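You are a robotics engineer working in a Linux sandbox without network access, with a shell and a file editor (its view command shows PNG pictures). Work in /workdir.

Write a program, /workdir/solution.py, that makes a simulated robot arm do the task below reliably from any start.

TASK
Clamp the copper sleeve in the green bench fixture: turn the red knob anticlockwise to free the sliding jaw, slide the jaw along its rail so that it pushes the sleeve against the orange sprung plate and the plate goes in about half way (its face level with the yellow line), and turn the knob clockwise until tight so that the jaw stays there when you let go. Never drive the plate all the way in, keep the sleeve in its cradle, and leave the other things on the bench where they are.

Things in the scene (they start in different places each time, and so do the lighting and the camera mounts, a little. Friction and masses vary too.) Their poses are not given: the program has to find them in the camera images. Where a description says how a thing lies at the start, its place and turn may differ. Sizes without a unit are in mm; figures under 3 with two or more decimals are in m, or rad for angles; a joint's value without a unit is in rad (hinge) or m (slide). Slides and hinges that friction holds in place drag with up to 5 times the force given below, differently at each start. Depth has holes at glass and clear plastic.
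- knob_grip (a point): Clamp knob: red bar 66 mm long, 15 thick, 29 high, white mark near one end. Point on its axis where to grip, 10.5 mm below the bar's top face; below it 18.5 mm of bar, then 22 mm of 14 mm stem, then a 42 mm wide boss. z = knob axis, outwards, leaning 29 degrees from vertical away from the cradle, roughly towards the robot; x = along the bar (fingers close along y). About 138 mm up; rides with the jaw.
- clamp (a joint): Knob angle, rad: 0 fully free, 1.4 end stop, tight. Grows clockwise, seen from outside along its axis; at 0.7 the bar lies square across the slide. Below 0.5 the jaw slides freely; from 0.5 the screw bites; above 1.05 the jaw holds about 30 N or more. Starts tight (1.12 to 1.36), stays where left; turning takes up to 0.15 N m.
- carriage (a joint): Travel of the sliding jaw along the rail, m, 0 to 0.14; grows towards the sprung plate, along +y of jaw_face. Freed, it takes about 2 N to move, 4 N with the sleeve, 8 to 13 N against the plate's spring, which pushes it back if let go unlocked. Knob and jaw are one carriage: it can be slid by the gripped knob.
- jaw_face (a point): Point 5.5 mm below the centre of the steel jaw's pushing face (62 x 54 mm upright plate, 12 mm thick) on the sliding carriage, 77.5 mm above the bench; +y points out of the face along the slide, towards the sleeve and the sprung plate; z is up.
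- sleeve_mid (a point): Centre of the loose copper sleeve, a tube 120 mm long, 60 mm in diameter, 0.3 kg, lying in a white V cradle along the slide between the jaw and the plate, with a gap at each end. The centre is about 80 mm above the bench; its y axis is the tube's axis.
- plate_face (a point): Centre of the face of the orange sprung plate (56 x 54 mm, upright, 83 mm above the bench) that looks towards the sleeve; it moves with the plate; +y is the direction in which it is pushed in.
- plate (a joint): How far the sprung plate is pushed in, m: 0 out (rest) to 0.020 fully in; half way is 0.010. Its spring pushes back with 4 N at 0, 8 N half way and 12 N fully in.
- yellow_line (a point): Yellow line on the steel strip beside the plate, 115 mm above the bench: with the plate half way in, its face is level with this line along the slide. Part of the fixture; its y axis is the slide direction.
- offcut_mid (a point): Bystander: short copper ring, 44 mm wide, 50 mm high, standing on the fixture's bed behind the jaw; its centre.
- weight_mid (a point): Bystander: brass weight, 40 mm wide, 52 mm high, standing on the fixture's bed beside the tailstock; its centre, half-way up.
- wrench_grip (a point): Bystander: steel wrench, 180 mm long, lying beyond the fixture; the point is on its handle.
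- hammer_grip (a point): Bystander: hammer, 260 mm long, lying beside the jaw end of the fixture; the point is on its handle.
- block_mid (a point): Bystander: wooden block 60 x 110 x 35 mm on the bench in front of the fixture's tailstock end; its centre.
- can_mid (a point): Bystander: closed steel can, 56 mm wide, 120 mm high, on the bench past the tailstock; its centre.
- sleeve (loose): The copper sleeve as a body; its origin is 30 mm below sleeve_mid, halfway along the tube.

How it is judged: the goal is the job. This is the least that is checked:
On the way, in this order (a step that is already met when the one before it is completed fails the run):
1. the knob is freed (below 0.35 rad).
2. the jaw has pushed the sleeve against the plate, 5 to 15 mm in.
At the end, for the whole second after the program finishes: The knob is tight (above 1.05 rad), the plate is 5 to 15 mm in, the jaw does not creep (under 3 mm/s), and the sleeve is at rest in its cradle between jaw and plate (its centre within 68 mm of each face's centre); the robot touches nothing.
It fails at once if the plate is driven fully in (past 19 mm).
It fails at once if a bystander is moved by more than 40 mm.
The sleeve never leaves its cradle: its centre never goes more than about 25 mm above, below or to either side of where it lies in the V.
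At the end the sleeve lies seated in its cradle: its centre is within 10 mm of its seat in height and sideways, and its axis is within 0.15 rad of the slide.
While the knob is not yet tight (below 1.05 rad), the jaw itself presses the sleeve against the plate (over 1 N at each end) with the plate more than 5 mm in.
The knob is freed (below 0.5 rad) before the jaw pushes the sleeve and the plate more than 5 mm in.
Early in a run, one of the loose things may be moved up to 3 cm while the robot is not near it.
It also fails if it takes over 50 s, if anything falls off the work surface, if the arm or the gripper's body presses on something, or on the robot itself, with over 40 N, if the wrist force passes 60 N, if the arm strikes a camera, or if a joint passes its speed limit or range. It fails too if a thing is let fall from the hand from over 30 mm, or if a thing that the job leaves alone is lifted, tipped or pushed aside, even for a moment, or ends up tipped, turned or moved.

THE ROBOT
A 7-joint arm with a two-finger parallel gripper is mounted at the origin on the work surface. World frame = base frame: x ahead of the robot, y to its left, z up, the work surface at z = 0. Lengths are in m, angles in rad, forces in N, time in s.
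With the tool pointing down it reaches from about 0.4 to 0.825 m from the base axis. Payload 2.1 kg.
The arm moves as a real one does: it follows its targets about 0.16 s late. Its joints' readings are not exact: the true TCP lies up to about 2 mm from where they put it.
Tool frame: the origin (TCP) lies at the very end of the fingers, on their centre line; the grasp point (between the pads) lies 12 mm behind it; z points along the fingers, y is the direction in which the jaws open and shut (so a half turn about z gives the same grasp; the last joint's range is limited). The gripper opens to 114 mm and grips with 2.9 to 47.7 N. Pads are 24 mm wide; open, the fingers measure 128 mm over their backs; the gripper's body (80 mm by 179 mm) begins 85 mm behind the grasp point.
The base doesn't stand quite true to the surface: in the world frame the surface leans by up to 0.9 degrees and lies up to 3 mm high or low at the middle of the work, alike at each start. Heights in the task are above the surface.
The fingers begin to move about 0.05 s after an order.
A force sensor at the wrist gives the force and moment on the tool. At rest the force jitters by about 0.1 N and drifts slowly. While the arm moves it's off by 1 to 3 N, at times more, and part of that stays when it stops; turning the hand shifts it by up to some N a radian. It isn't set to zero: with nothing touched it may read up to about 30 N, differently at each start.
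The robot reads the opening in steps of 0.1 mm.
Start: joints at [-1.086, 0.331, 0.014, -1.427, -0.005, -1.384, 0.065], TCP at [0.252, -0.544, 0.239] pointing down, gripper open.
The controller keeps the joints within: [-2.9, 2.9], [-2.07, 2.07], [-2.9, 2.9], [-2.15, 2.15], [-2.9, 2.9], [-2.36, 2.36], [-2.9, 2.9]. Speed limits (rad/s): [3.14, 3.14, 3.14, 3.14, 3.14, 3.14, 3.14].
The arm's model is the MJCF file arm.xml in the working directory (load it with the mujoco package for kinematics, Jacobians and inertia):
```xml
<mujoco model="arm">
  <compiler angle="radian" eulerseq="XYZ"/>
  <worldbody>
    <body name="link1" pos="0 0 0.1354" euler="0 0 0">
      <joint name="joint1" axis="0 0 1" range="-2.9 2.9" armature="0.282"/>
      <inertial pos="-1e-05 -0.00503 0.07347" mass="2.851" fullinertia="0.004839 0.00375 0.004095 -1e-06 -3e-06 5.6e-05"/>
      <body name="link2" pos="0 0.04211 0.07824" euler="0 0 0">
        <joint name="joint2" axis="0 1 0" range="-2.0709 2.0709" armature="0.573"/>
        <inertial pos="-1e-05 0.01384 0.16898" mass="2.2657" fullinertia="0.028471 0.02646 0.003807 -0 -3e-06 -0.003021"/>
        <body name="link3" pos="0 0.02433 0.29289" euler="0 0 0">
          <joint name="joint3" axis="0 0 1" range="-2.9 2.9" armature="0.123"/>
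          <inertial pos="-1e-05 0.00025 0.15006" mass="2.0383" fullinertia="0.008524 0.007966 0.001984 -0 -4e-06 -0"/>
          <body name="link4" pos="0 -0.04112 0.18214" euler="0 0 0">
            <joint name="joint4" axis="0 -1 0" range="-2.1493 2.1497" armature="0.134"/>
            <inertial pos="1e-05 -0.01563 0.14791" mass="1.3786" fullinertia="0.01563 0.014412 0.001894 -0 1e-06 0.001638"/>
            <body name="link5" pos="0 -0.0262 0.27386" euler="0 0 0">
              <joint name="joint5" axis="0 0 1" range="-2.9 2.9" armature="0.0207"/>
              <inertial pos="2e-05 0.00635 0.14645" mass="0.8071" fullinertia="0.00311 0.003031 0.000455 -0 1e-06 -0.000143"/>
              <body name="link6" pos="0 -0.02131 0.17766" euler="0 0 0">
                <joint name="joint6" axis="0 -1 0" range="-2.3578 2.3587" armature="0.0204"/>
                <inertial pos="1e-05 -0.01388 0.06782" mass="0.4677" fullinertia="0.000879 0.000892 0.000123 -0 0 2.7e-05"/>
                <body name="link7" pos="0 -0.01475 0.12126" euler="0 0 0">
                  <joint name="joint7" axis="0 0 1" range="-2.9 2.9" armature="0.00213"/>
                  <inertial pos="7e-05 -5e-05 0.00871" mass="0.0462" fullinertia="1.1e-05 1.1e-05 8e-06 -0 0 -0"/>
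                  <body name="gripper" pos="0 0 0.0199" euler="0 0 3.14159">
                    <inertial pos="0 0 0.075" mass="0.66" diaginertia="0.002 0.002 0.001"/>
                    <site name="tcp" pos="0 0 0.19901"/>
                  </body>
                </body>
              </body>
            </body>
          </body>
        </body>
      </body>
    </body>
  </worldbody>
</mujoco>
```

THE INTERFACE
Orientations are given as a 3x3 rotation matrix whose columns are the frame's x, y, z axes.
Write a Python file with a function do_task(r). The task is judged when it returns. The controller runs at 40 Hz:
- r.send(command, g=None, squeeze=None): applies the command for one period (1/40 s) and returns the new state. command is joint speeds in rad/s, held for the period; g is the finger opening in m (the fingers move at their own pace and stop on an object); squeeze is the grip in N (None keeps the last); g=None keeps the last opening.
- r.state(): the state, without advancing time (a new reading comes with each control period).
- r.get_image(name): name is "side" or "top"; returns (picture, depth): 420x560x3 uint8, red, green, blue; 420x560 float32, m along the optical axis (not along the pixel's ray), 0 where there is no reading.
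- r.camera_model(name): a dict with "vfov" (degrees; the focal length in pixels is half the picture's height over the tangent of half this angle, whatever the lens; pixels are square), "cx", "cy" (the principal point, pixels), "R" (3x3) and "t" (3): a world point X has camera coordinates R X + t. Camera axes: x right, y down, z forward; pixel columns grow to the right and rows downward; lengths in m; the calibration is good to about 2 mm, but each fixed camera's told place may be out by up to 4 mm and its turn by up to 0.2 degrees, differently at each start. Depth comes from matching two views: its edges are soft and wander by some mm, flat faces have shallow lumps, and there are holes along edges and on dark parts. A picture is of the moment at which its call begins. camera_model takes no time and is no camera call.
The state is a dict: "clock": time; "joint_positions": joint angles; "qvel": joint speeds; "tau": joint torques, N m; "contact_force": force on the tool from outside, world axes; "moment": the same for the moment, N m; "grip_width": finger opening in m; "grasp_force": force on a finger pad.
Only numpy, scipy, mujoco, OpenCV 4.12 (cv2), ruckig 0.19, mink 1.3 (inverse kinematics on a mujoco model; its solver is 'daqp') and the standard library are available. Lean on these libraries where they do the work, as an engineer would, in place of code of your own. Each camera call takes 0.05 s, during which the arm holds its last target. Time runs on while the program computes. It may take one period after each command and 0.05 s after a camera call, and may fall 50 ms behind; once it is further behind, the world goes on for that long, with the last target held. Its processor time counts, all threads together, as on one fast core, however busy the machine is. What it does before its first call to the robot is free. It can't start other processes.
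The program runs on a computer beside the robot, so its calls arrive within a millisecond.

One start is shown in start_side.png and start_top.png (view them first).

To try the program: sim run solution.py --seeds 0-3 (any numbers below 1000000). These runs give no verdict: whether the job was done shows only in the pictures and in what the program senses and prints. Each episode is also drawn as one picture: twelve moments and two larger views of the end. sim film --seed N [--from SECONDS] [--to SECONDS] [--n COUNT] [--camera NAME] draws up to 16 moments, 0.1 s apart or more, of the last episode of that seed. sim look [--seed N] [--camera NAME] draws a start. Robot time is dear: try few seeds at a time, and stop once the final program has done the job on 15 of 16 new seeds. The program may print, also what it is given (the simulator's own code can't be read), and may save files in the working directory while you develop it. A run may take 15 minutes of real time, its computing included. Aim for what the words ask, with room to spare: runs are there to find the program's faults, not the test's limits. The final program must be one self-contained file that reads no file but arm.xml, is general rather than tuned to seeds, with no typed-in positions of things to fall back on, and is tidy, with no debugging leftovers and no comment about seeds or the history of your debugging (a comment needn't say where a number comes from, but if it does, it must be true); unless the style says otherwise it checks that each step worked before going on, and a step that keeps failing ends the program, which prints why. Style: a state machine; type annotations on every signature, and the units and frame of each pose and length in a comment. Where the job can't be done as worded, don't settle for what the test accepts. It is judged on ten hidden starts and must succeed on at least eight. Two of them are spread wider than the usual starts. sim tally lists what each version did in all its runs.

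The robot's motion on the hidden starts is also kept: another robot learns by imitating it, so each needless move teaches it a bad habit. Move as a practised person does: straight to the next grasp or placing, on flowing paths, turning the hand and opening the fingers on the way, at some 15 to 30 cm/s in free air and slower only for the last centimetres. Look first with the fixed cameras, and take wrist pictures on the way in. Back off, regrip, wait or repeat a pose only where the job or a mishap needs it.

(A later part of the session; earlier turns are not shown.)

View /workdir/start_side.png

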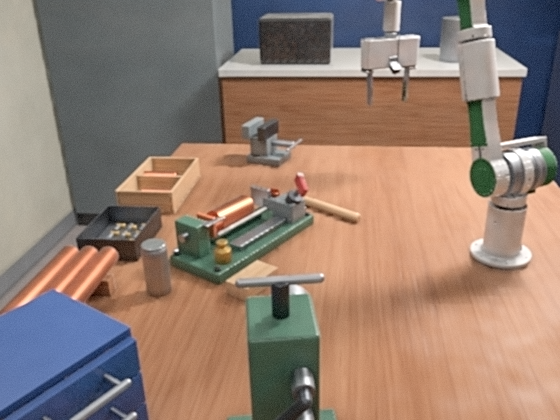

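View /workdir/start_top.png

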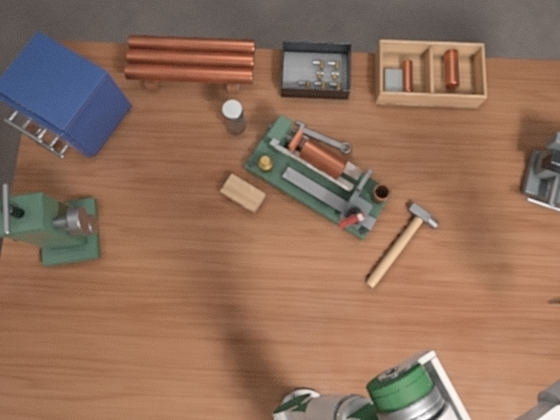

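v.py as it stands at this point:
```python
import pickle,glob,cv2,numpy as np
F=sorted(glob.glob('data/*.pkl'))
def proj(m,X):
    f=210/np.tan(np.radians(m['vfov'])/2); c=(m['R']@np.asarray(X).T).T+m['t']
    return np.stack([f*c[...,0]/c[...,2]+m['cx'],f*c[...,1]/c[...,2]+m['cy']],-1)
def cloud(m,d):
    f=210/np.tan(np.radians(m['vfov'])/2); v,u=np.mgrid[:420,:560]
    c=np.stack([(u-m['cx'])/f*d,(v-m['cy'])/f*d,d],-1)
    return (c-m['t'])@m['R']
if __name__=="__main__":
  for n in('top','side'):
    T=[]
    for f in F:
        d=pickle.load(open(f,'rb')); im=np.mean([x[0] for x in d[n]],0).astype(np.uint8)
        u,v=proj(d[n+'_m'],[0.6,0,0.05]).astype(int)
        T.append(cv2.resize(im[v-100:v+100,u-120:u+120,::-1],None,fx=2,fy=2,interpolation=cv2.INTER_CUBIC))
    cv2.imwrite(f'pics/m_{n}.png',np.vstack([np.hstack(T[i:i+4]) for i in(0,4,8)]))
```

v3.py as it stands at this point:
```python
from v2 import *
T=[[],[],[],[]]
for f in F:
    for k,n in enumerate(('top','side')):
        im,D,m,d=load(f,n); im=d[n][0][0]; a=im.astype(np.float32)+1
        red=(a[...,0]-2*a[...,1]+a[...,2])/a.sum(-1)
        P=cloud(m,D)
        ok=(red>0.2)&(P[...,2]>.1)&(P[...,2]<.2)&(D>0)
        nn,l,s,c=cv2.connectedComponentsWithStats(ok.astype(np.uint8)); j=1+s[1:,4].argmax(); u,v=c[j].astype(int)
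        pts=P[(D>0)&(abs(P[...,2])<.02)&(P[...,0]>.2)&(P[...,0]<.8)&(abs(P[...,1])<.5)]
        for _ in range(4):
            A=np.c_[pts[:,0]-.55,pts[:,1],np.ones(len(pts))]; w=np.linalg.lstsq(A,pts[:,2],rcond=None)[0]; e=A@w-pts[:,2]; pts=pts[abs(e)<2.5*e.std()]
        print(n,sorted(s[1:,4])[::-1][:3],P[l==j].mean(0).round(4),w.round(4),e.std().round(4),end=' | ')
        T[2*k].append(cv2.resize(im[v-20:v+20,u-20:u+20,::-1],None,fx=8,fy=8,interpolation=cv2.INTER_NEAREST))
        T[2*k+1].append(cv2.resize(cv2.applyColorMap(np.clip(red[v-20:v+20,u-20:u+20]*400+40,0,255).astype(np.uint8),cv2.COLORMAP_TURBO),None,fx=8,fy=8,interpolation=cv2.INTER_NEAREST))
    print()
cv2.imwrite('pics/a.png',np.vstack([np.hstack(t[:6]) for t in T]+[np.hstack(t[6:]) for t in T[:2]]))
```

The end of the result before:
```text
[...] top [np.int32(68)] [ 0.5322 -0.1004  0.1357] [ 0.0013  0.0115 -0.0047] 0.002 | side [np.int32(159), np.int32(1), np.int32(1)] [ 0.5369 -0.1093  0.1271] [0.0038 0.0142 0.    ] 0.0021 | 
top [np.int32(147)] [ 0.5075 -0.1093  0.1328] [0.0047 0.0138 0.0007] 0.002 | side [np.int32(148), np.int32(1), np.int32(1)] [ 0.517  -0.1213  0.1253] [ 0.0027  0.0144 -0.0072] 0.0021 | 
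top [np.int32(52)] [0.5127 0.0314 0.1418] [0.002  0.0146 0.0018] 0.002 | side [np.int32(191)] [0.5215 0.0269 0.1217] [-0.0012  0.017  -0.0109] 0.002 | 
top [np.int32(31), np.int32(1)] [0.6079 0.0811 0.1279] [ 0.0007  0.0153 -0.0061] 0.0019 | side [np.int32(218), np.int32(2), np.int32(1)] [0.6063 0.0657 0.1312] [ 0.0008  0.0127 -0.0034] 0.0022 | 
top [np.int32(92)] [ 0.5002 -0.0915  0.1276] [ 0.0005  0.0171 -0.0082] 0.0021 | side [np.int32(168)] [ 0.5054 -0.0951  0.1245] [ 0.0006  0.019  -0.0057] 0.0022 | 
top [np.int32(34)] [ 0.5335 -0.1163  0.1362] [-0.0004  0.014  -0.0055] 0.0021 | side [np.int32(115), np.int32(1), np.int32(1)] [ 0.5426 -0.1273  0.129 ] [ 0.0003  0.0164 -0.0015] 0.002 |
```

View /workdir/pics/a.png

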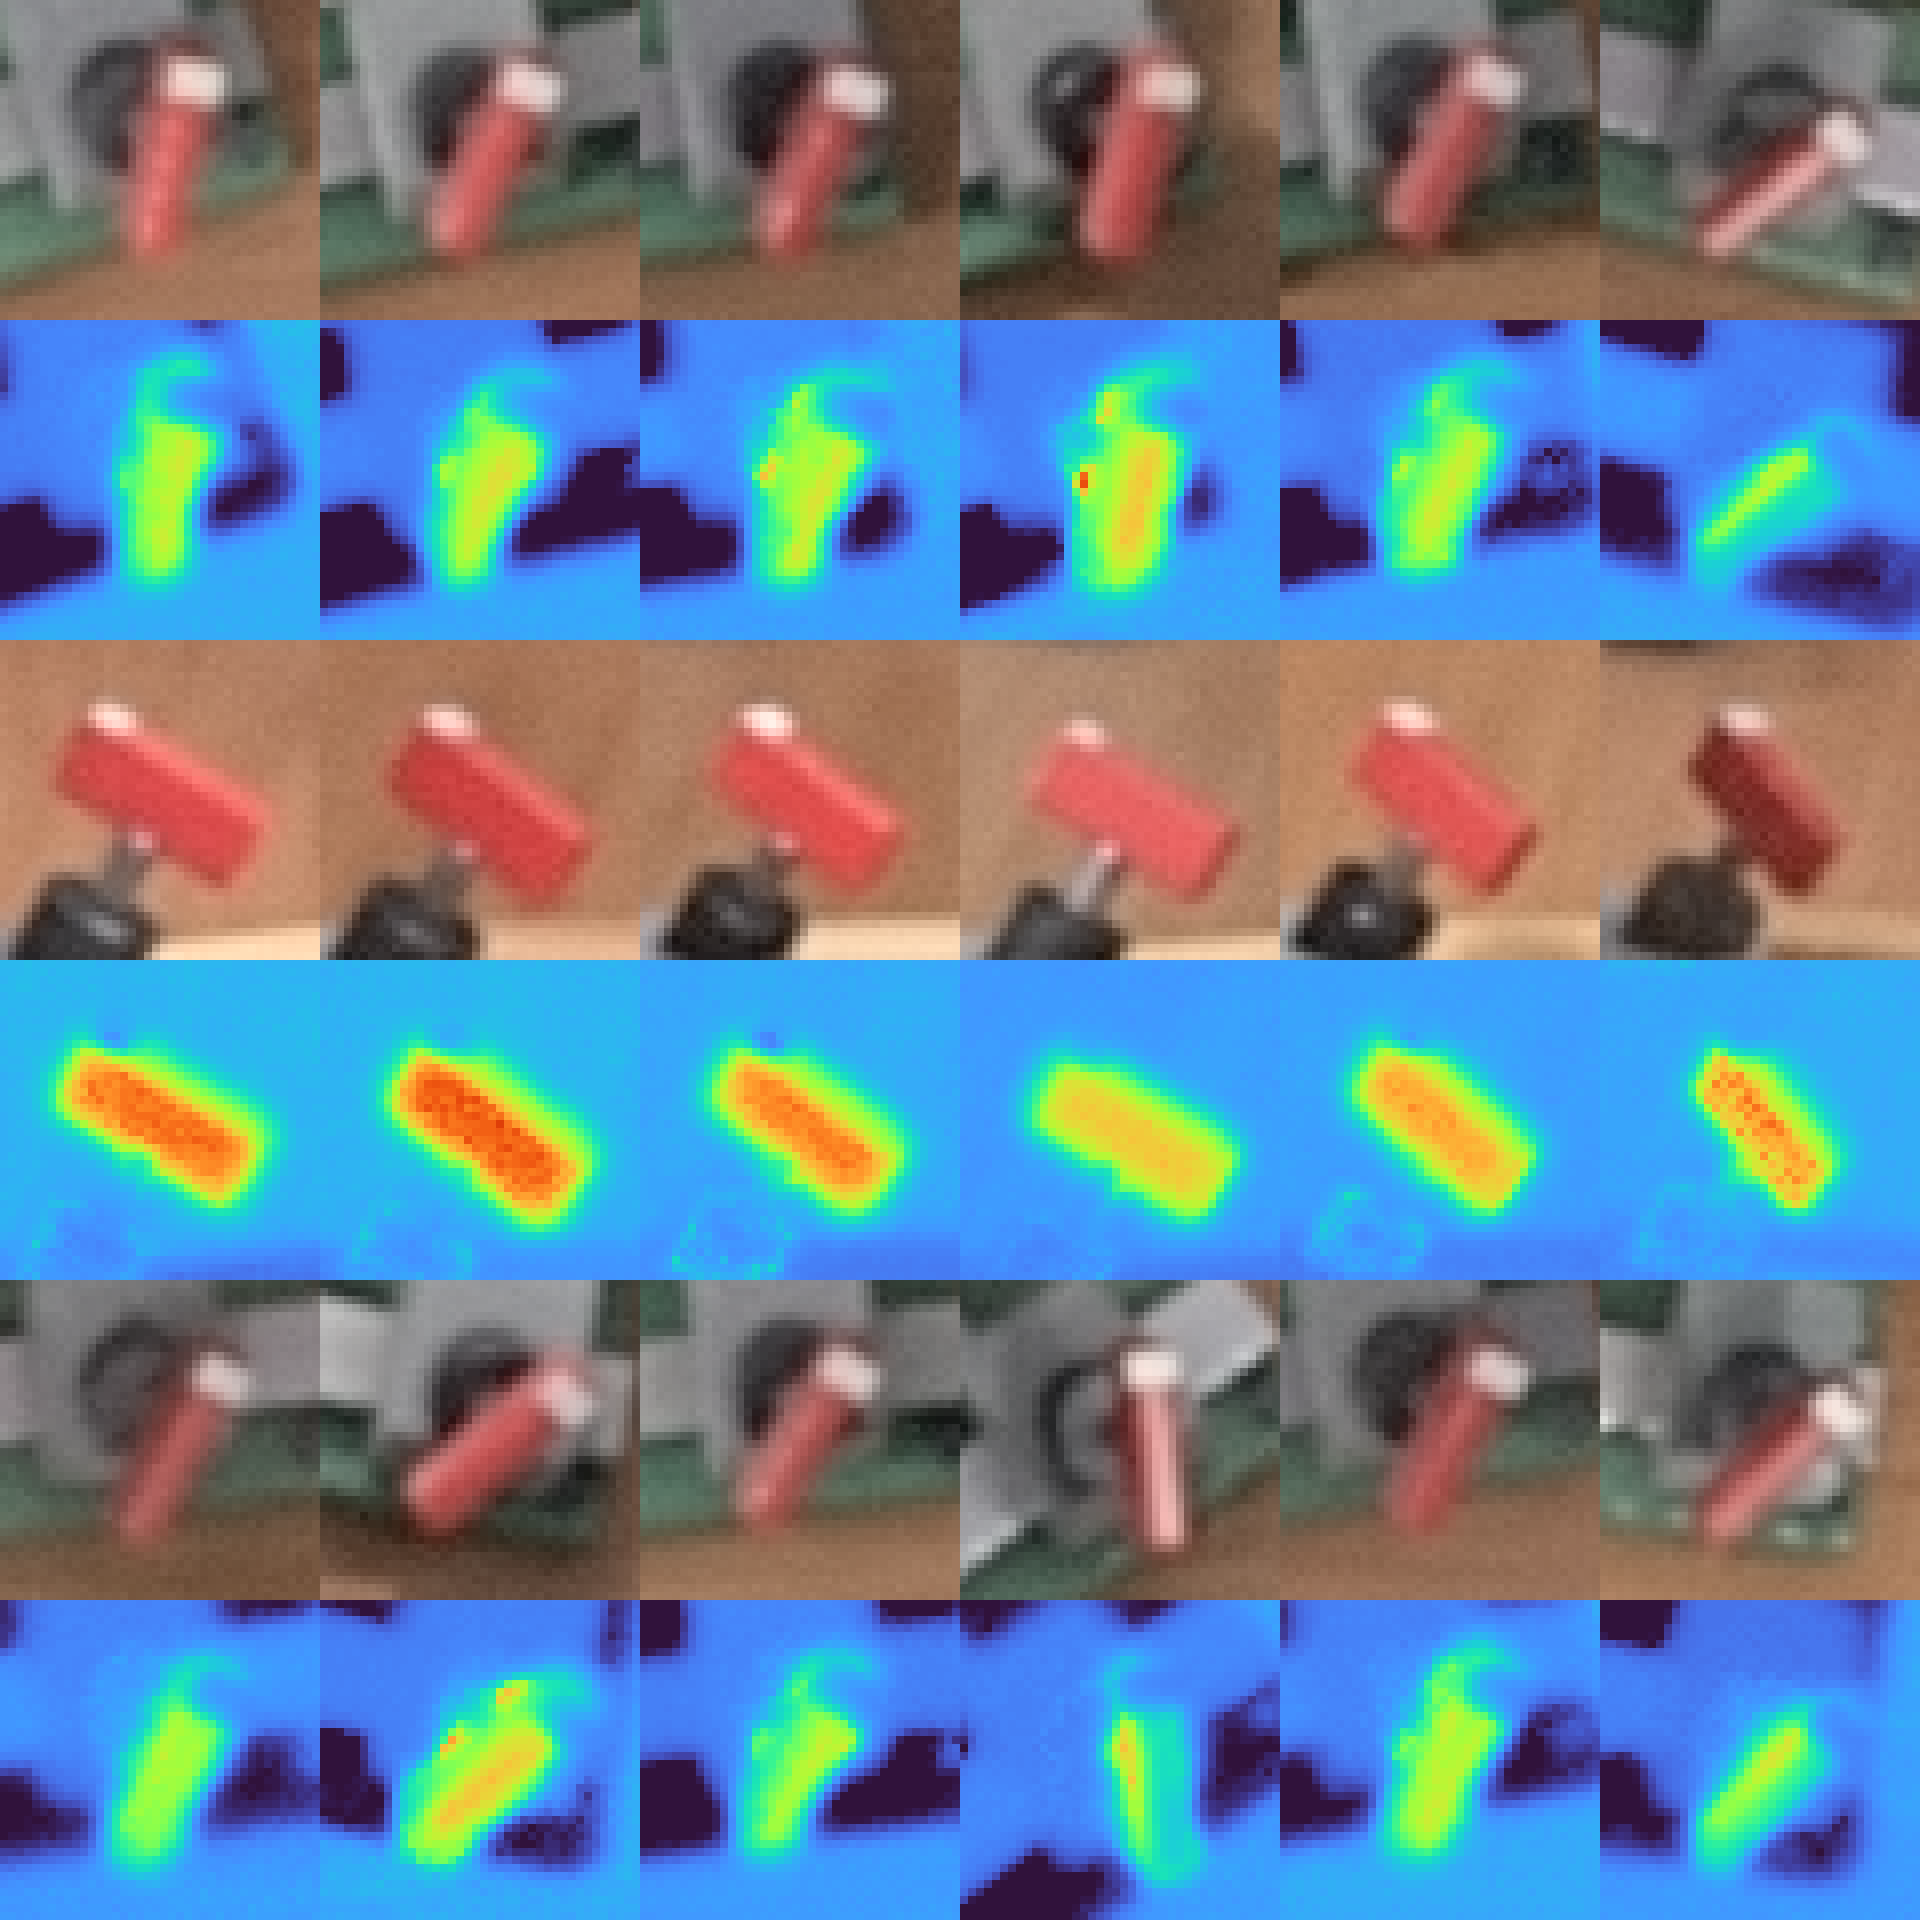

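```bash
cd /workdir; cat > p_head.py <<'E'
"""Clamp the copper sleeve in the bench fixture.

The fixed cameras give the knob, the slide direction and the sprung plate. The hand grips the
knob once and, without letting go, frees it, slides the jaw until the top camera shows the plate
half way in, and tightens it again.

Units are m, rad, N and s. Frames:
  world    the robot's base frame
  fixture  x across the slide (from the knob towards the cradle), y along the slide towards the
           plate, z up from the bench
  knob     origin at the grip point, x along the bar, z outwards along the knob's axis
  tool     origin at the TCP, z along the fingers, y the way the fingers close
"""
from __future__ import annotations

from dataclasses import dataclass
from enum import Enum, auto
from typing import Any, Callable

import cv2
import mink
import mujoco
import numpy as np
import ruckig
from scipy import ndimage, optimize
from scipy.spatial.transform import Rotation

Array = np.ndarray

# The fixture (m, rad).
KNOB_HEIGHT = 0.138                 # grip point above the bench
KNOB_LEAN = np.radians(29.0)        # knob axis from the vertical, towards fixture -x
BAR_LOW = np.array([-0.033, -0.0075, -0.0185])   # corners of the bar, knob frame
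BAR_HIGH = np.array([0.033, 0.0075, 0.0105])
MARK_X = (0.018, 0.031)             # extent of the white mark along the bar, knob frame
KNOB_SQUARE = 0.7                   # knob angle with the bar square across the slide
KNOB_START = (1.12, 1.36)           # range of the knob angle at the start
PLATE_TOP = 0.110                   # top of the plate above the bench
RAIL_TOP = 0.040                    # rough height of the bed and rail edges above the bench
KNOB_TO_CRADLE = 0.100              # grip point to the sleeve's axis, fixture x
KNOB_TO_JAW = 0.025                 # grip point to the jaw's face, fixture y
SLEEVE_LENGTH = 0.120
PLATE_THICKNESS = 0.012
PLATE_GOAL = 0.010                  # half way in
CARRIAGE_TRAVEL = 0.140


class StepFailed(Exception):
    """A step did not work; the message says why."""


def unit(v: Array) -> Array:
    return v / np.linalg.norm(v)


def turn(axis: str, angle: float) -> Array:
    """Rotation matrix for `angle` (rad) about a coordinate axis."""
    return Rotation.from_euler(axis, angle).as_matrix()


def knob_rotation(fixture: Array, angle: float) -> Array:
    """Knob axes in the world, from the fixture's axes (world) and the knob angle (rad)."""
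    return fixture @ turn("y", -KNOB_LEAN) @ turn("z", KNOB_SQUARE - angle)

E
cat > p_vis.py <<'E'

# ---------------------------------------------------------------------------- seeing

class View:
    """One picture of a fixed camera, with its depth and calibration."""

    def __init__(self, r: Any, name: str) -> None:
        picture, self.depth = r.get_image(name)     # depth: m along the optical axis
        model = r.camera_model(name)
        self.rgb = picture.astype(np.float32)
        self.R, self.t = np.asarray(model["R"]), np.asarray(model["t"])   # world -> camera
        self.eye = -self.R.T @ self.t               # m, world
        self.focal = 0.5 * picture.shape[0] / np.tan(np.radians(model["vfov"]) / 2)   # pixels
        self.centre = np.array([model["cx"], model["cy"]])

    def project(self, points: Array) -> Array:
        """Pixels (column, row) of points given in m, world."""
        camera = points @ self.R.T + self.t
        return self.focal * camera[..., :2] / camera[..., 2:] + self.centre

    def cloud(self) -> Array:
        """The point (m, world) seen at each pixel; NaN where there is no depth."""
        rows, columns = np.indices(self.depth.shape)
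        depth = np.where(self.depth > 0, self.depth, np.nan)
        rays = np.stack([(columns - self.centre[0]) / self.focal,
                         (rows - self.centre[1]) / self.focal, np.ones(depth.shape)], -1)
        return (rays * depth[..., None]) @ self.R + self.eye

    def sample(self, image: Array, grid: Array) -> Array:
        """Values of `image` where a 2-D grid of points (m, world) appears."""
        pixels = self.project(grid).astype(np.float32)
        return cv2.remap(image, pixels, None, cv2.INTER_CUBIC, borderMode=cv2.BORDER_REPLICATE)

    def mix(self, red: float, green: float, blue: float) -> Array:
        """A weighted sum of the colour channels."""
        return self.rgb @ np.array([red, green, blue], np.float32)


@dataclass
class Scene:
    fixture: Array       # fixture axes, world
    knob: Array          # grip point at the start: m, world
    knob_angle: float    # rad
    plate_rest: float    # back edge of the unloaded plate from `knob`: m, fixture y

    def travel_to_touch(self) -> float:
        """Carriage travel (m) after which the jaw has brought the sleeve up to the plate."""
        return self.plate_rest - PLATE_THICKNESS - SLEEVE_LENGTH - KNOB_TO_JAW


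def plane_grid(origin: Array, axes: Array, xs: Array, ys: Array) -> Array:
    """Points (m, world) at offsets `xs` by `ys` (m) from `origin` (m, world) along `axes`."""
    return origin + xs[:, None, None] * axes[:, 0] + ys[None, :, None] * axes[:, 1]


def bench_normal(cloud: Array) -> Array:
    """Upward normal (world) of the bench, from a point cloud (m, world)."""
    points = cloud[::4, ::4].reshape(-1, 3)
    points = points[(np.abs(points[:, 2]) < 0.03) & (np.linalg.norm(points, axis=1) < 0.9)]
    if len(points) < 500:
        raise StepFailed("the bench is not in view")
    for _ in range(4):
        terms = np.c_[points[:, :2], np.ones(len(points))]
        plane = np.linalg.lstsq(terms, points[:, 2], rcond=None)[0]
        misfit = terms @ plane - points[:, 2]
        points = points[np.abs(misfit) < 2.5 * misfit.std()]
    return unit(np.array([-plane[0], -plane[1], 1.0]))


def rough_knob(view: View, cloud: Array) -> Array:
    """Middle (m, world) of the largest red patch at about the knob's height."""
    redness = view.mix(1, -2, 1) / (view.mix(1, 1, 1) + 30)
    at_height = np.abs(cloud[..., 2] - KNOB_HEIGHT) < 0.045
    in_reach = np.linalg.norm(cloud[..., :2], axis=-1) < 0.9
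    labels, count = ndimage.label((redness > 0.13) & at_height & in_reach)
    strength = ndimage.sum(redness - 0.13, labels, np.arange(1, count + 1))
    if count == 0 or strength.max() < 0.5:
        raise StepFailed("no red knob in view")
    return cloud[labels == 1 + strength.argmax()].mean(0)


def fixture_axes(top: View, cloud: Array, knob: Array) -> Array:
    """Fixture axes (world) from the long edges of the green bed round `knob` (m, world)."""
    up = bench_normal(cloud)
    greenness = top.mix(-1, 1, 0)
    bed = cloud[(greenness > 8) & (np.linalg.norm(cloud - knob, axis=-1) < 0.38)
                & (cloud[..., 2] < KNOB_HEIGHT)]
    if len(bed) < 300:
        raise StepFailed("no green fixture beside the red knob")
    middle = np.median(bed, axis=0)
    first = unit(np.cross(middle - knob, up))
    level = np.column_stack([first, np.cross(up, first), up])
    origin = knob - (KNOB_HEIGHT - RAIL_TOP) * up
    origin += level[:, :2] @ level[:, :2].T @ (middle - origin)
    across, along = np.arange(-0.11, 0.11, 0.0015), np.arange(-0.15, 0.15, 0.004)
    greenness = np.maximum(greenness, -10)

    def blur(yaw: float) -> float:
        grid = plane_grid(origin, level @ turn("z", yaw), across, along)
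        return -float(np.sum(np.diff(top.sample(greenness, grid).mean(1)) ** 2))

    coarse = min(np.arange(-0.3, 0.8, 0.03), key=blur)
    fine = optimize.minimize_scalar(blur, bounds=(coarse - 0.03, coarse + 0.03),
                                    method="bounded", options={"xatol": 5e-4})
    return level @ turn("z", fine.x)


def bar_faces(eye: Array) -> list[Array]:
    """Corners (m, knob frame) of the white mark and of the bar's faces seen from `eye` (ditto)."""
    def face(axis: int, low: Array, high: Array) -> Array:
        corners = np.tile(high if eye[axis] > 0 else low, (4, 1))
        a, b = (axis + 1) % 3, (axis + 2) % 3
        corners[:, a] = low[a], high[a], high[a], low[a]
        corners[:, b] = low[b], low[b], high[b], high[b]
        return corners

    mark = face(2, np.r_[MARK_X[0], BAR_LOW[1:]], np.r_[MARK_X[1], BAR_HIGH[1:]])
    return [mark] + [face(axis, BAR_LOW, BAR_HIGH) for axis in range(3)]


def soft_polygon(corners: Array, pixels: Array) -> Array:
    """How much of each pixel a convex quadrilateral (pixels) covers, blurred as colours are."""
    edges = np.roll(corners, -1, axis=0) - corners
    normals = edges[:, ::-1] * [1, -1] / np.linalg.norm(edges, axis=1, keepdims=True)
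    normals *= np.sign(np.sum((corners.mean(0) - corners) * normals, axis=1, keepdims=True))
    inside = 0.5 + 0.5 * np.tanh(0.65 * (pixels @ normals.T - np.sum(corners * normals, axis=1)))
    return (inside[:, 0] + inside[:, 2] - 1) * (inside[:, 1] + inside[:, 3] - 1)


def fit_bar(view: View, fixture: Array, guess: Array) -> tuple[Array, float]:
    """Match the bar's shape to the red in one view, starting from `guess` (m, world).

    Returns the direction (world) from the camera to the grip point, and the knob angle (rad).
    """
    span = np.arange(-22, 23)
    pixels = np.stack(np.meshgrid(span, span), -1).reshape(-1, 2)
    pixels = pixels + np.round(view.project(guess)).astype(int)
    pixels = np.clip(pixels, 0, np.array(view.depth.shape[::-1]) - 1)
    redness = np.maximum(view.mix(1, -2, 1)[pixels[:, 1], pixels[:, 0]], 0)
    start = float(np.mean(KNOB_START))
    faces = bar_faces(knob_rotation(fixture, start).T @ (view.eye - guess))

    def misfit(p: Array) -> Array:
        point, rotation = guess + p[:2] @ view.R[:2], knob_rotation(fixture, p[2])
        mark, end, side, top = (soft_polygon(view.project(point + face @ rotation.T), pixels)
                                for face in faces)
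        shapes = np.column_stack([end, side, top - mark, np.ones(len(pixels))])
        return shapes @ optimize.nnls(shapes, redness)[0] - redness

    fit = optimize.least_squares(misfit, [0, 0, start], x_scale=[0.002, 0.002, 0.08],
                                 ftol=1e-3, max_nfev=15)
    if np.var(fit.fun) > 0.4 * np.var(redness):
        raise StepFailed("the red patch does not have the knob's shape")
    return unit(guess + fit.x[:2] @ view.R[:2] - view.eye), float(fit.x[2])


def closest_point(eyes: list[Array], rays: list[Array]) -> Array:
    """The point (m, world) nearest to lines through `eyes` (m, world) along `rays` (world)."""
    across = [np.eye(3) - np.outer(ray, ray) for ray in rays]
    return np.linalg.solve(sum(across), sum(a @ eye for a, eye in zip(across, eyes)))


def plate_edge(top: View, fixture: Array, knob: Array, near: float, far: float) -> float:
    """The back edge of the plate's top, looked for between `near` and `far`.

    All three are in m along fixture y from `knob` (m, world). Only the half of the plate nearer
    the rail is used, because behind it lies the green bed and not the orange-brown bench.
    """
    step = 0.0005
    ys = np.arange(near, far, step)
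    xs = KNOB_TO_CRADLE + np.arange(-0.020, 0.004, 0.002)
    grid = plane_grid(knob + (PLATE_TOP - KNOB_HEIGHT) * fixture[:, 2], fixture, xs, ys)
    profile = top.sample(top.mix(1, -1, 0), grid).mean(0)
    orange = np.flatnonzero(profile > 35)
    if len(orange) == 0 or orange[-1] > len(ys) - 12:
        raise StepFailed("the orange plate is not in view")
    around = slice(max(orange[-1] - 12, 0), orange[-1] + 12)
    fall = -ndimage.gaussian_filter1d(profile, 2.0, order=1)[around]
    weight = np.maximum(fall - 0.5 * fall.max(), 0)
    return float(weight @ ys[around] / weight.sum())


def survey(top: View, side: View) -> Scene:
    """Find the knob, the slide and the plate."""
    cloud = top.cloud()
    guess = rough_knob(top, cloud)
    fixture = fixture_axes(top, cloud, guess)
    top_ray, angle = fit_bar(top, fixture, guess)
    side_ray, a2 = fit_bar(side, fixture, guess)
    knob = closest_point([top.eye, side.eye], [top_ray, side_ray])
    seen = top.eye + top_ray * (top_ray @ (knob - top.eye))
    global DBG; DBG=(guess,seen,angle,a2)
    plate = plate_edge(top, fixture, seen, 0.15, 0.36) + (seen - knob) @ fixture[:, 1]
    return Scene(fixture, knob, float(np.clip(angle, *KNOB_START)), plate)

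E
cat > t1.py <<'E'
import pickle,glob,time,cv2,numpy as np,sys
exec(open('p_head.py').read().replace('from __future__ import annotations','')+open('p_vis.py').read())
np.set_printoptions(precision=4,suppress=True)
class Fk:
    def __init__(s,d,i): s.d=d;s.i=i
    def get_image(s,n): return s.d[n][s.i]
    def camera_model(s,n): return s.d[n+'_m']
T=[];K=[]
for f in sorted(glob.glob('data/*.pkl')):
    d=pickle.load(open(f,'rb'))
    for i in (0,1):
        top,side=View(Fk(d,i),'top'),View(Fk(d,i),'side'); t=time.process_time()
        s=survey(top,side); t=time.process_time()-t
        print(s.knob,(DBG[0]-s.knob)*1e3//1,((DBG[1]-s.knob)*1e3).round(1),'zb %.4f'%(s.knob[2]-.015*s.knob[1]-.0018*(s.knob[0]-.55)),'yaw %.2f'%np.degrees(np.arctan2(-s.fixture[0,1],s.fixture[1,1])),np.round(DBG[2:],3),'%.4f t %.2f'%(s.plate_rest,t))
    g=plane_grid(DBG[1]+(PLATE_TOP-KNOB_HEIGHT)*s.fixture[:,2],s.fixture,np.arange(.16,-.04,-.0005),np.arange(.34,-.06,-.0005))
    im=np.clip(top.sample(top.rgb,g),0,255).astype(np.uint8)[...,::-1].copy()
    for y in(s.plate_rest,s.plate_rest-PLATE_THICKNESS,KNOB_TO_JAW):
        u=int((.34-y)/.0005); im[::4,u]=(255,255,0)
    im[int((.16-KNOB_TO_CRADLE)/.0005),::4]=(255,255,0); im[280,::4]=(255,255,0)
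    T.append(im)
cv2.imwrite('pics/a.png',np.vstack([np.hstack(T[i:i+2]) for i in range(0,8,2)]))
E
OMP_NUM_THREADS=1 OPENBLAS_NUM_THREADS=1 python t1.py
```

View /workdir/pics/a.png

```text
[0.4995 0.0059 0.1398] [ -3.   0. -13.] [0.3 0.  0.1] zb 0.1398 yaw 17.32 [1.177 1.139] 0.2459 t 0.88
[0.4996 0.0059 0.1399] [ -4.   0. -14.] [0.3 0.  0.1] zb 0.1399 yaw 17.30 [1.177 1.123] 0.2461 t 0.21
[0.5597 0.0301 0.1353] [ 2.  3. -4.] [5.  0.2 1.4] zb 0.1348 yaw 12.46 [1.322 1.303] 0.2276 t 0.22
[0.5597 0.0301 0.1353] [ 2.  4. -1.] [5.1 0.2 1.4] zb 0.1349 yaw 12.43 [1.321 1.296] 0.2278 t 0.22
[ 0.512  -0.0671  0.1351] [  0.   2. -10.] [1.2 0.  0.3] zb 0.1361 yaw 3.08 [1.179 1.135] 0.2580 t 0.23
[ 0.512  -0.067   0.1351] [-1.  3. -8.] [1.2 0.  0.3] zb 0.1361 yaw 3.06 [1.175 1.139] 0.2581 t 0.17
[ 0.5239 -0.0578  0.1398] [  4.   1. -14.] [1.5 0.1 0.3] zb 0.1407 yaw 19.96 [1.223 1.204] 0.2547 t 0.20
[ 0.5239 -0.0579  0.1398] [  4.   0. -16.] [1.5 0.1 0.3] zb 0.1407 yaw 19.90 [1.223 1.195] 0.2550 t 0.21
Traceback (most recent call last):
  File "/workdir/t1.py", line 13, in <module>
    s=survey(top,side); t=time.process_time()-t
  File "<string>", line 257, in survey
  File "<string>", line 240, in plate_edge
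StepFailed: the orange plate is not in view
```

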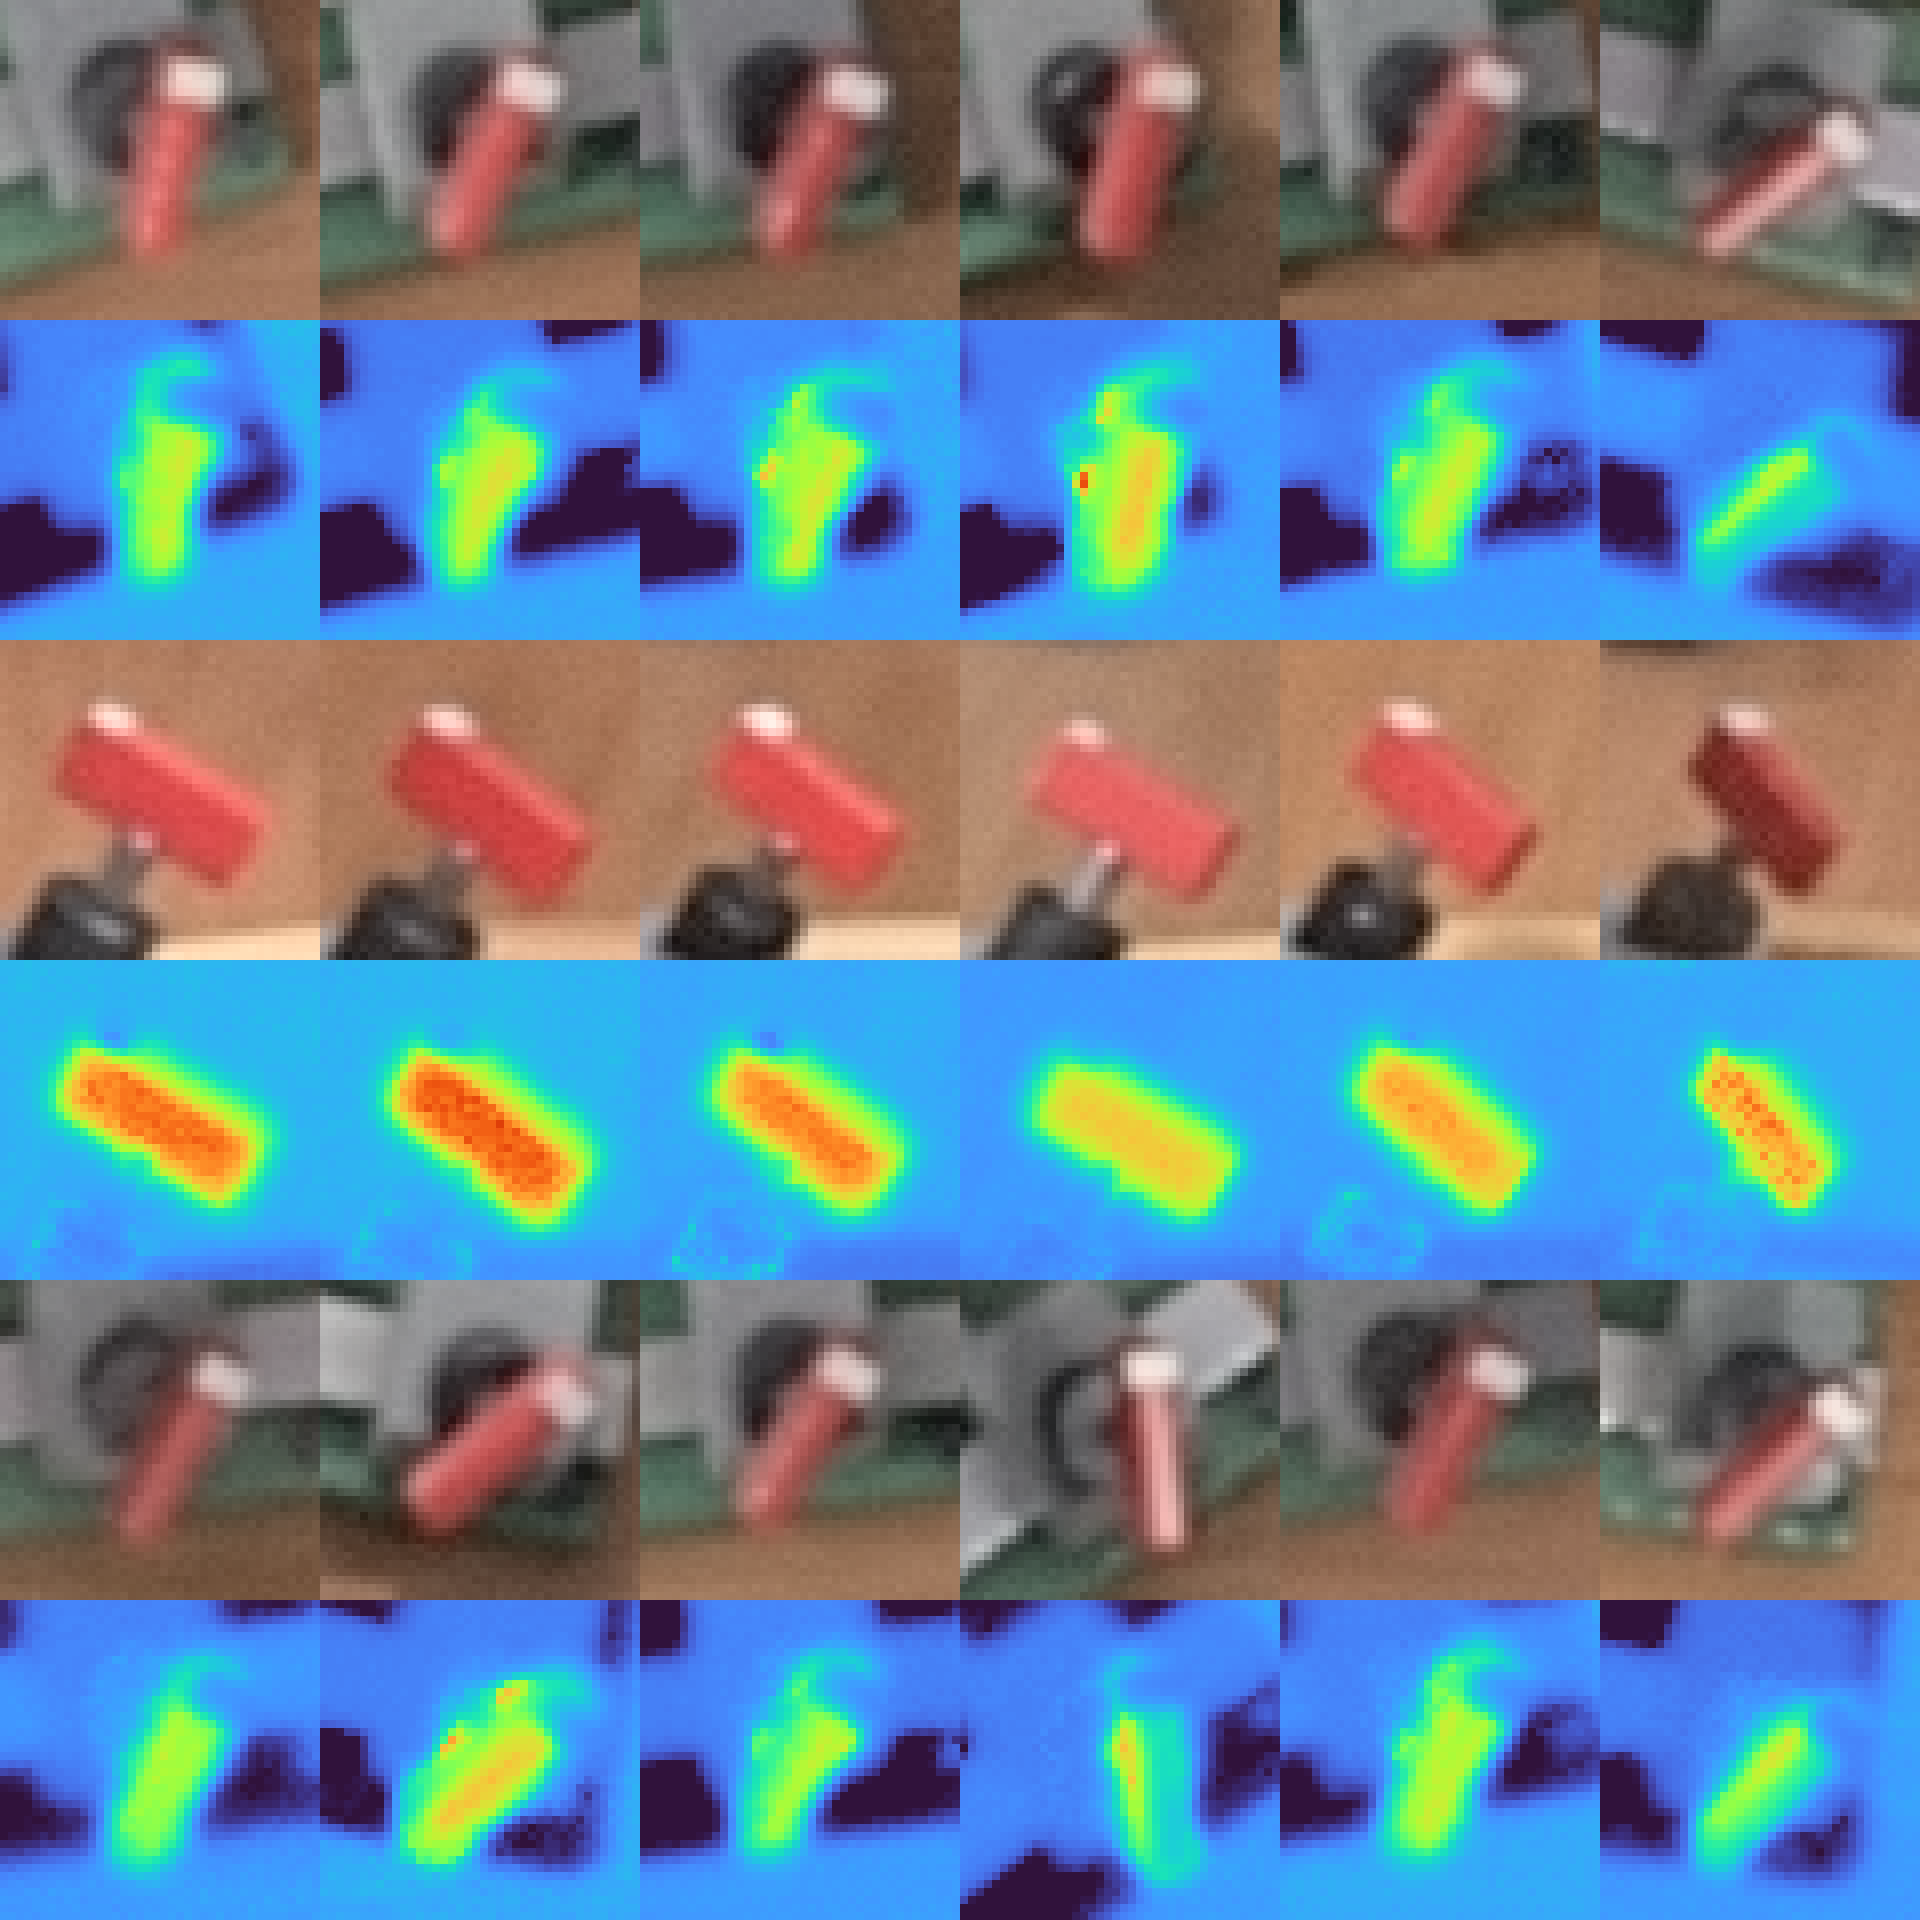

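```bash
cd /workdir; python - <<'E'
s=open('p_vis.py').read()
a=s.index('def plate_edge'); b=s.index('def survey')
s=s[:a]+'''def plate_edge(top: View, fixture: Array, knob: Array) -> float:
    """The back edge of the plate's top: m along fixture y from `knob` (m, world, at the start).

    Along the cradle, at the height of the plate's top, it is where orange last ends before the
    green tailstock. Only the half nearer the rail is used: the other is seen against brown wood.
    """
    ys = KNOB_TO_JAW + SLEEVE_LENGTH + np.arange(0, CARRIAGE_TRAVEL + 0.07, 0.0005)
    xs = KNOB_TO_CRADLE + np.arange(-0.020, 0.004, 0.002)
    grid = plane_grid(knob + (PLATE_TOP - KNOB_HEIGHT) * fixture[:, 2], fixture, xs, ys)
    orange = top.sample(top.mix(1, -1, 0), grid).mean(0)
    above = (grid - top.eye) @ top.R[2] - top.sample(top.depth, grid)   # m towards the camera
    above = np.median(above, axis=0)
    tailstock = np.flatnonzero(ndimage.binary_erosion((orange < -6) & (np.abs(above) < 0.03),
                                                      iterations=12))
    plate = np.flatnonzero(orange[:tailstock[0]] > 30) if len(tailstock) else []
    if len(plate) == 0 or tailstock[0] - plate[-1] > 90:
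        raise StepFailed("the orange plate is not in view")
    around = slice(max(plate[-1] - 12, 0), plate[-1] + 12)
    fall = -ndimage.gaussian_filter1d(orange, 2.0, order=1)[around]
    weight = np.maximum(fall - 0.5 * fall.max(), 0)
    return float(weight @ ys[around] / weight.sum())


'''+s[b:]
s=s.replace("seen, 0.15, 0.36)","seen)")
open('p_vis.py','w').write(s)
E
OMP_NUM_THREADS=1 OPENBLAS_NUM_THREADS=1 python t1.py
```

View /workdir/pics/a.png

```text
[0.4995 0.0059 0.1398] [ -3.   0. -13.] [0.3 0.  0.1] zb 0.1398 yaw 17.32 [1.177 1.139] 0.2463 t 0.40
[0.4996 0.0059 0.1399] [ -4.   0. -14.] [0.3 0.  0.1] zb 0.1399 yaw 17.30 [1.177 1.123] 0.2466 t 0.64
[0.5597 0.0301 0.1353] [ 2.  3. -4.] [5.  0.2 1.4] zb 0.1348 yaw 12.46 [1.322 1.303] 0.2278 t 0.48
[0.5597 0.0301 0.1353] [ 2.  4. -1.] [5.1 0.2 1.4] zb 0.1349 yaw 12.43 [1.321 1.296] 0.2279 t 0.35
[ 0.512  -0.0671  0.1351] [  0.   2. -10.] [1.2 0.  0.3] zb 0.1361 yaw 3.08 [1.179 1.135] 0.2584 t 0.49
[ 0.512  -0.067   0.1351] [-1.  3. -8.] [1.2 0.  0.3] zb 0.1361 yaw 3.06 [1.175 1.139] 0.2584 t 0.31
[ 0.5239 -0.0578  0.1398] [  4.   1. -14.] [1.5 0.1 0.3] zb 0.1407 yaw 19.96 [1.223 1.204] 0.2553 t 0.25
[ 0.5239 -0.0579  0.1398] [  4.   0. -16.] [1.5 0.1 0.3] zb 0.1407 yaw 19.90 [1.223 1.195] 0.2557 t 0.40
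[ 0.5432 -0.0441  0.1326] [-3.  4. -3.] [1.4 0.1 0.3] zb 0.1333 yaw 5.07 [1.296 1.285] 0.2381 t 0.28
[ 0.5432 -0.0441  0.1326] [-2.  3. -2.] [1.4 0.1 0.3] zb 0.1333 yaw 5.11 [1.294 1.283] 0.2380 t 0.33
[ 0.526  -0.1089  0.1298] [ 2.  5. -6.] [1.6 0.  0.4] zb 0.1315 yaw -10.09 [1.345 1.275] 0.2325 t 0.53
[ 0.5259 -0.1089  0.1299] [ 1.  7. -6.] [1.5 0.  0.4] zb 0.1315 yaw -10.05 [1.349 1.277] 0.2325 t 0.43
[ 0.5334 -0.102   0.1376] [-2.  2. -7.] [2.9 0.1 0.6] zb 0.1391 yaw 9.24 [1.236 1.278] 0.2198 t 0.42
[ 0.5334 -0.1019  0.1376] [-2.  1. -9.] [2.9 0.1 0.6] zb 0.1391 yaw 9.25 [1.237 1.276] 0.2198 t 0.32
[ 0.5122 -0.114   0.1348] [-2.  4. -6.] [-0.4 -0.  -0.1] zb 0.1366 yaw -5.39 [1.327 1.308] 0.2487 t 0.29
[ 0.5122 -0.114   0.1347] [-3.  4. -2.] [-0.4 -0.  -0.1] zb 0.1365 yaw -5.44 [1.323 1.308] 0.2489 t 0.26
[0.5184 0.0314 0.1302] [-2.  2.  0.] [4.2 0.1 1. ] zb 0.1298 yaw 4.68 [1.315 1.292] 0.2336 t 0.37
[0.5184 0.0314 0.1302] [-1.  3.  2.] [4.2 0.1 1. ] zb 0.1297 yaw 4.75 [1.315 1.295] 0.2334 t 0.32
[0.604  0.0761 0.145 ] [ -1.   4. -17.] [0.3 0.  0.1] zb 0.1437 yaw 31.91 [1.194 0.901] 0.2235 t 0.55
[0.604  0.0761 0.1449] [  1.   3. -18.] [0.4 0.  0.1] zb 0.1437 yaw 31.92 [1.192 0.936] 0.2234 t 0.24
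[ 0.5029 -0.0926  0.1321] [ 0.  1. -7.] [2.2 0.  0.4] zb 0.1336 yaw 12.52 [1.243 1.199] 0.2265 t 0.17
[ 0.503  -0.0926  0.1321] [ 1.  3. -5.] [2.3 0.  0.4] zb 0.1335 yaw 12.53 [1.241 1.204] 0.2266 t 0.19
[ 0.5356 -0.1197  0.1347] [-4.  3. -6.] [-1.1 -0.  -0.3] zb 0.1365 yaw -4.75 [1.273 1.391] 0.2528 t 0.35
[ 0.5356 -0.12    0.1347] [-5.  3. -5.] [-1.  -0.  -0.2] zb 0.1365 yaw -4.76 [1.287 1.387] 0.2532 t 0.17
```

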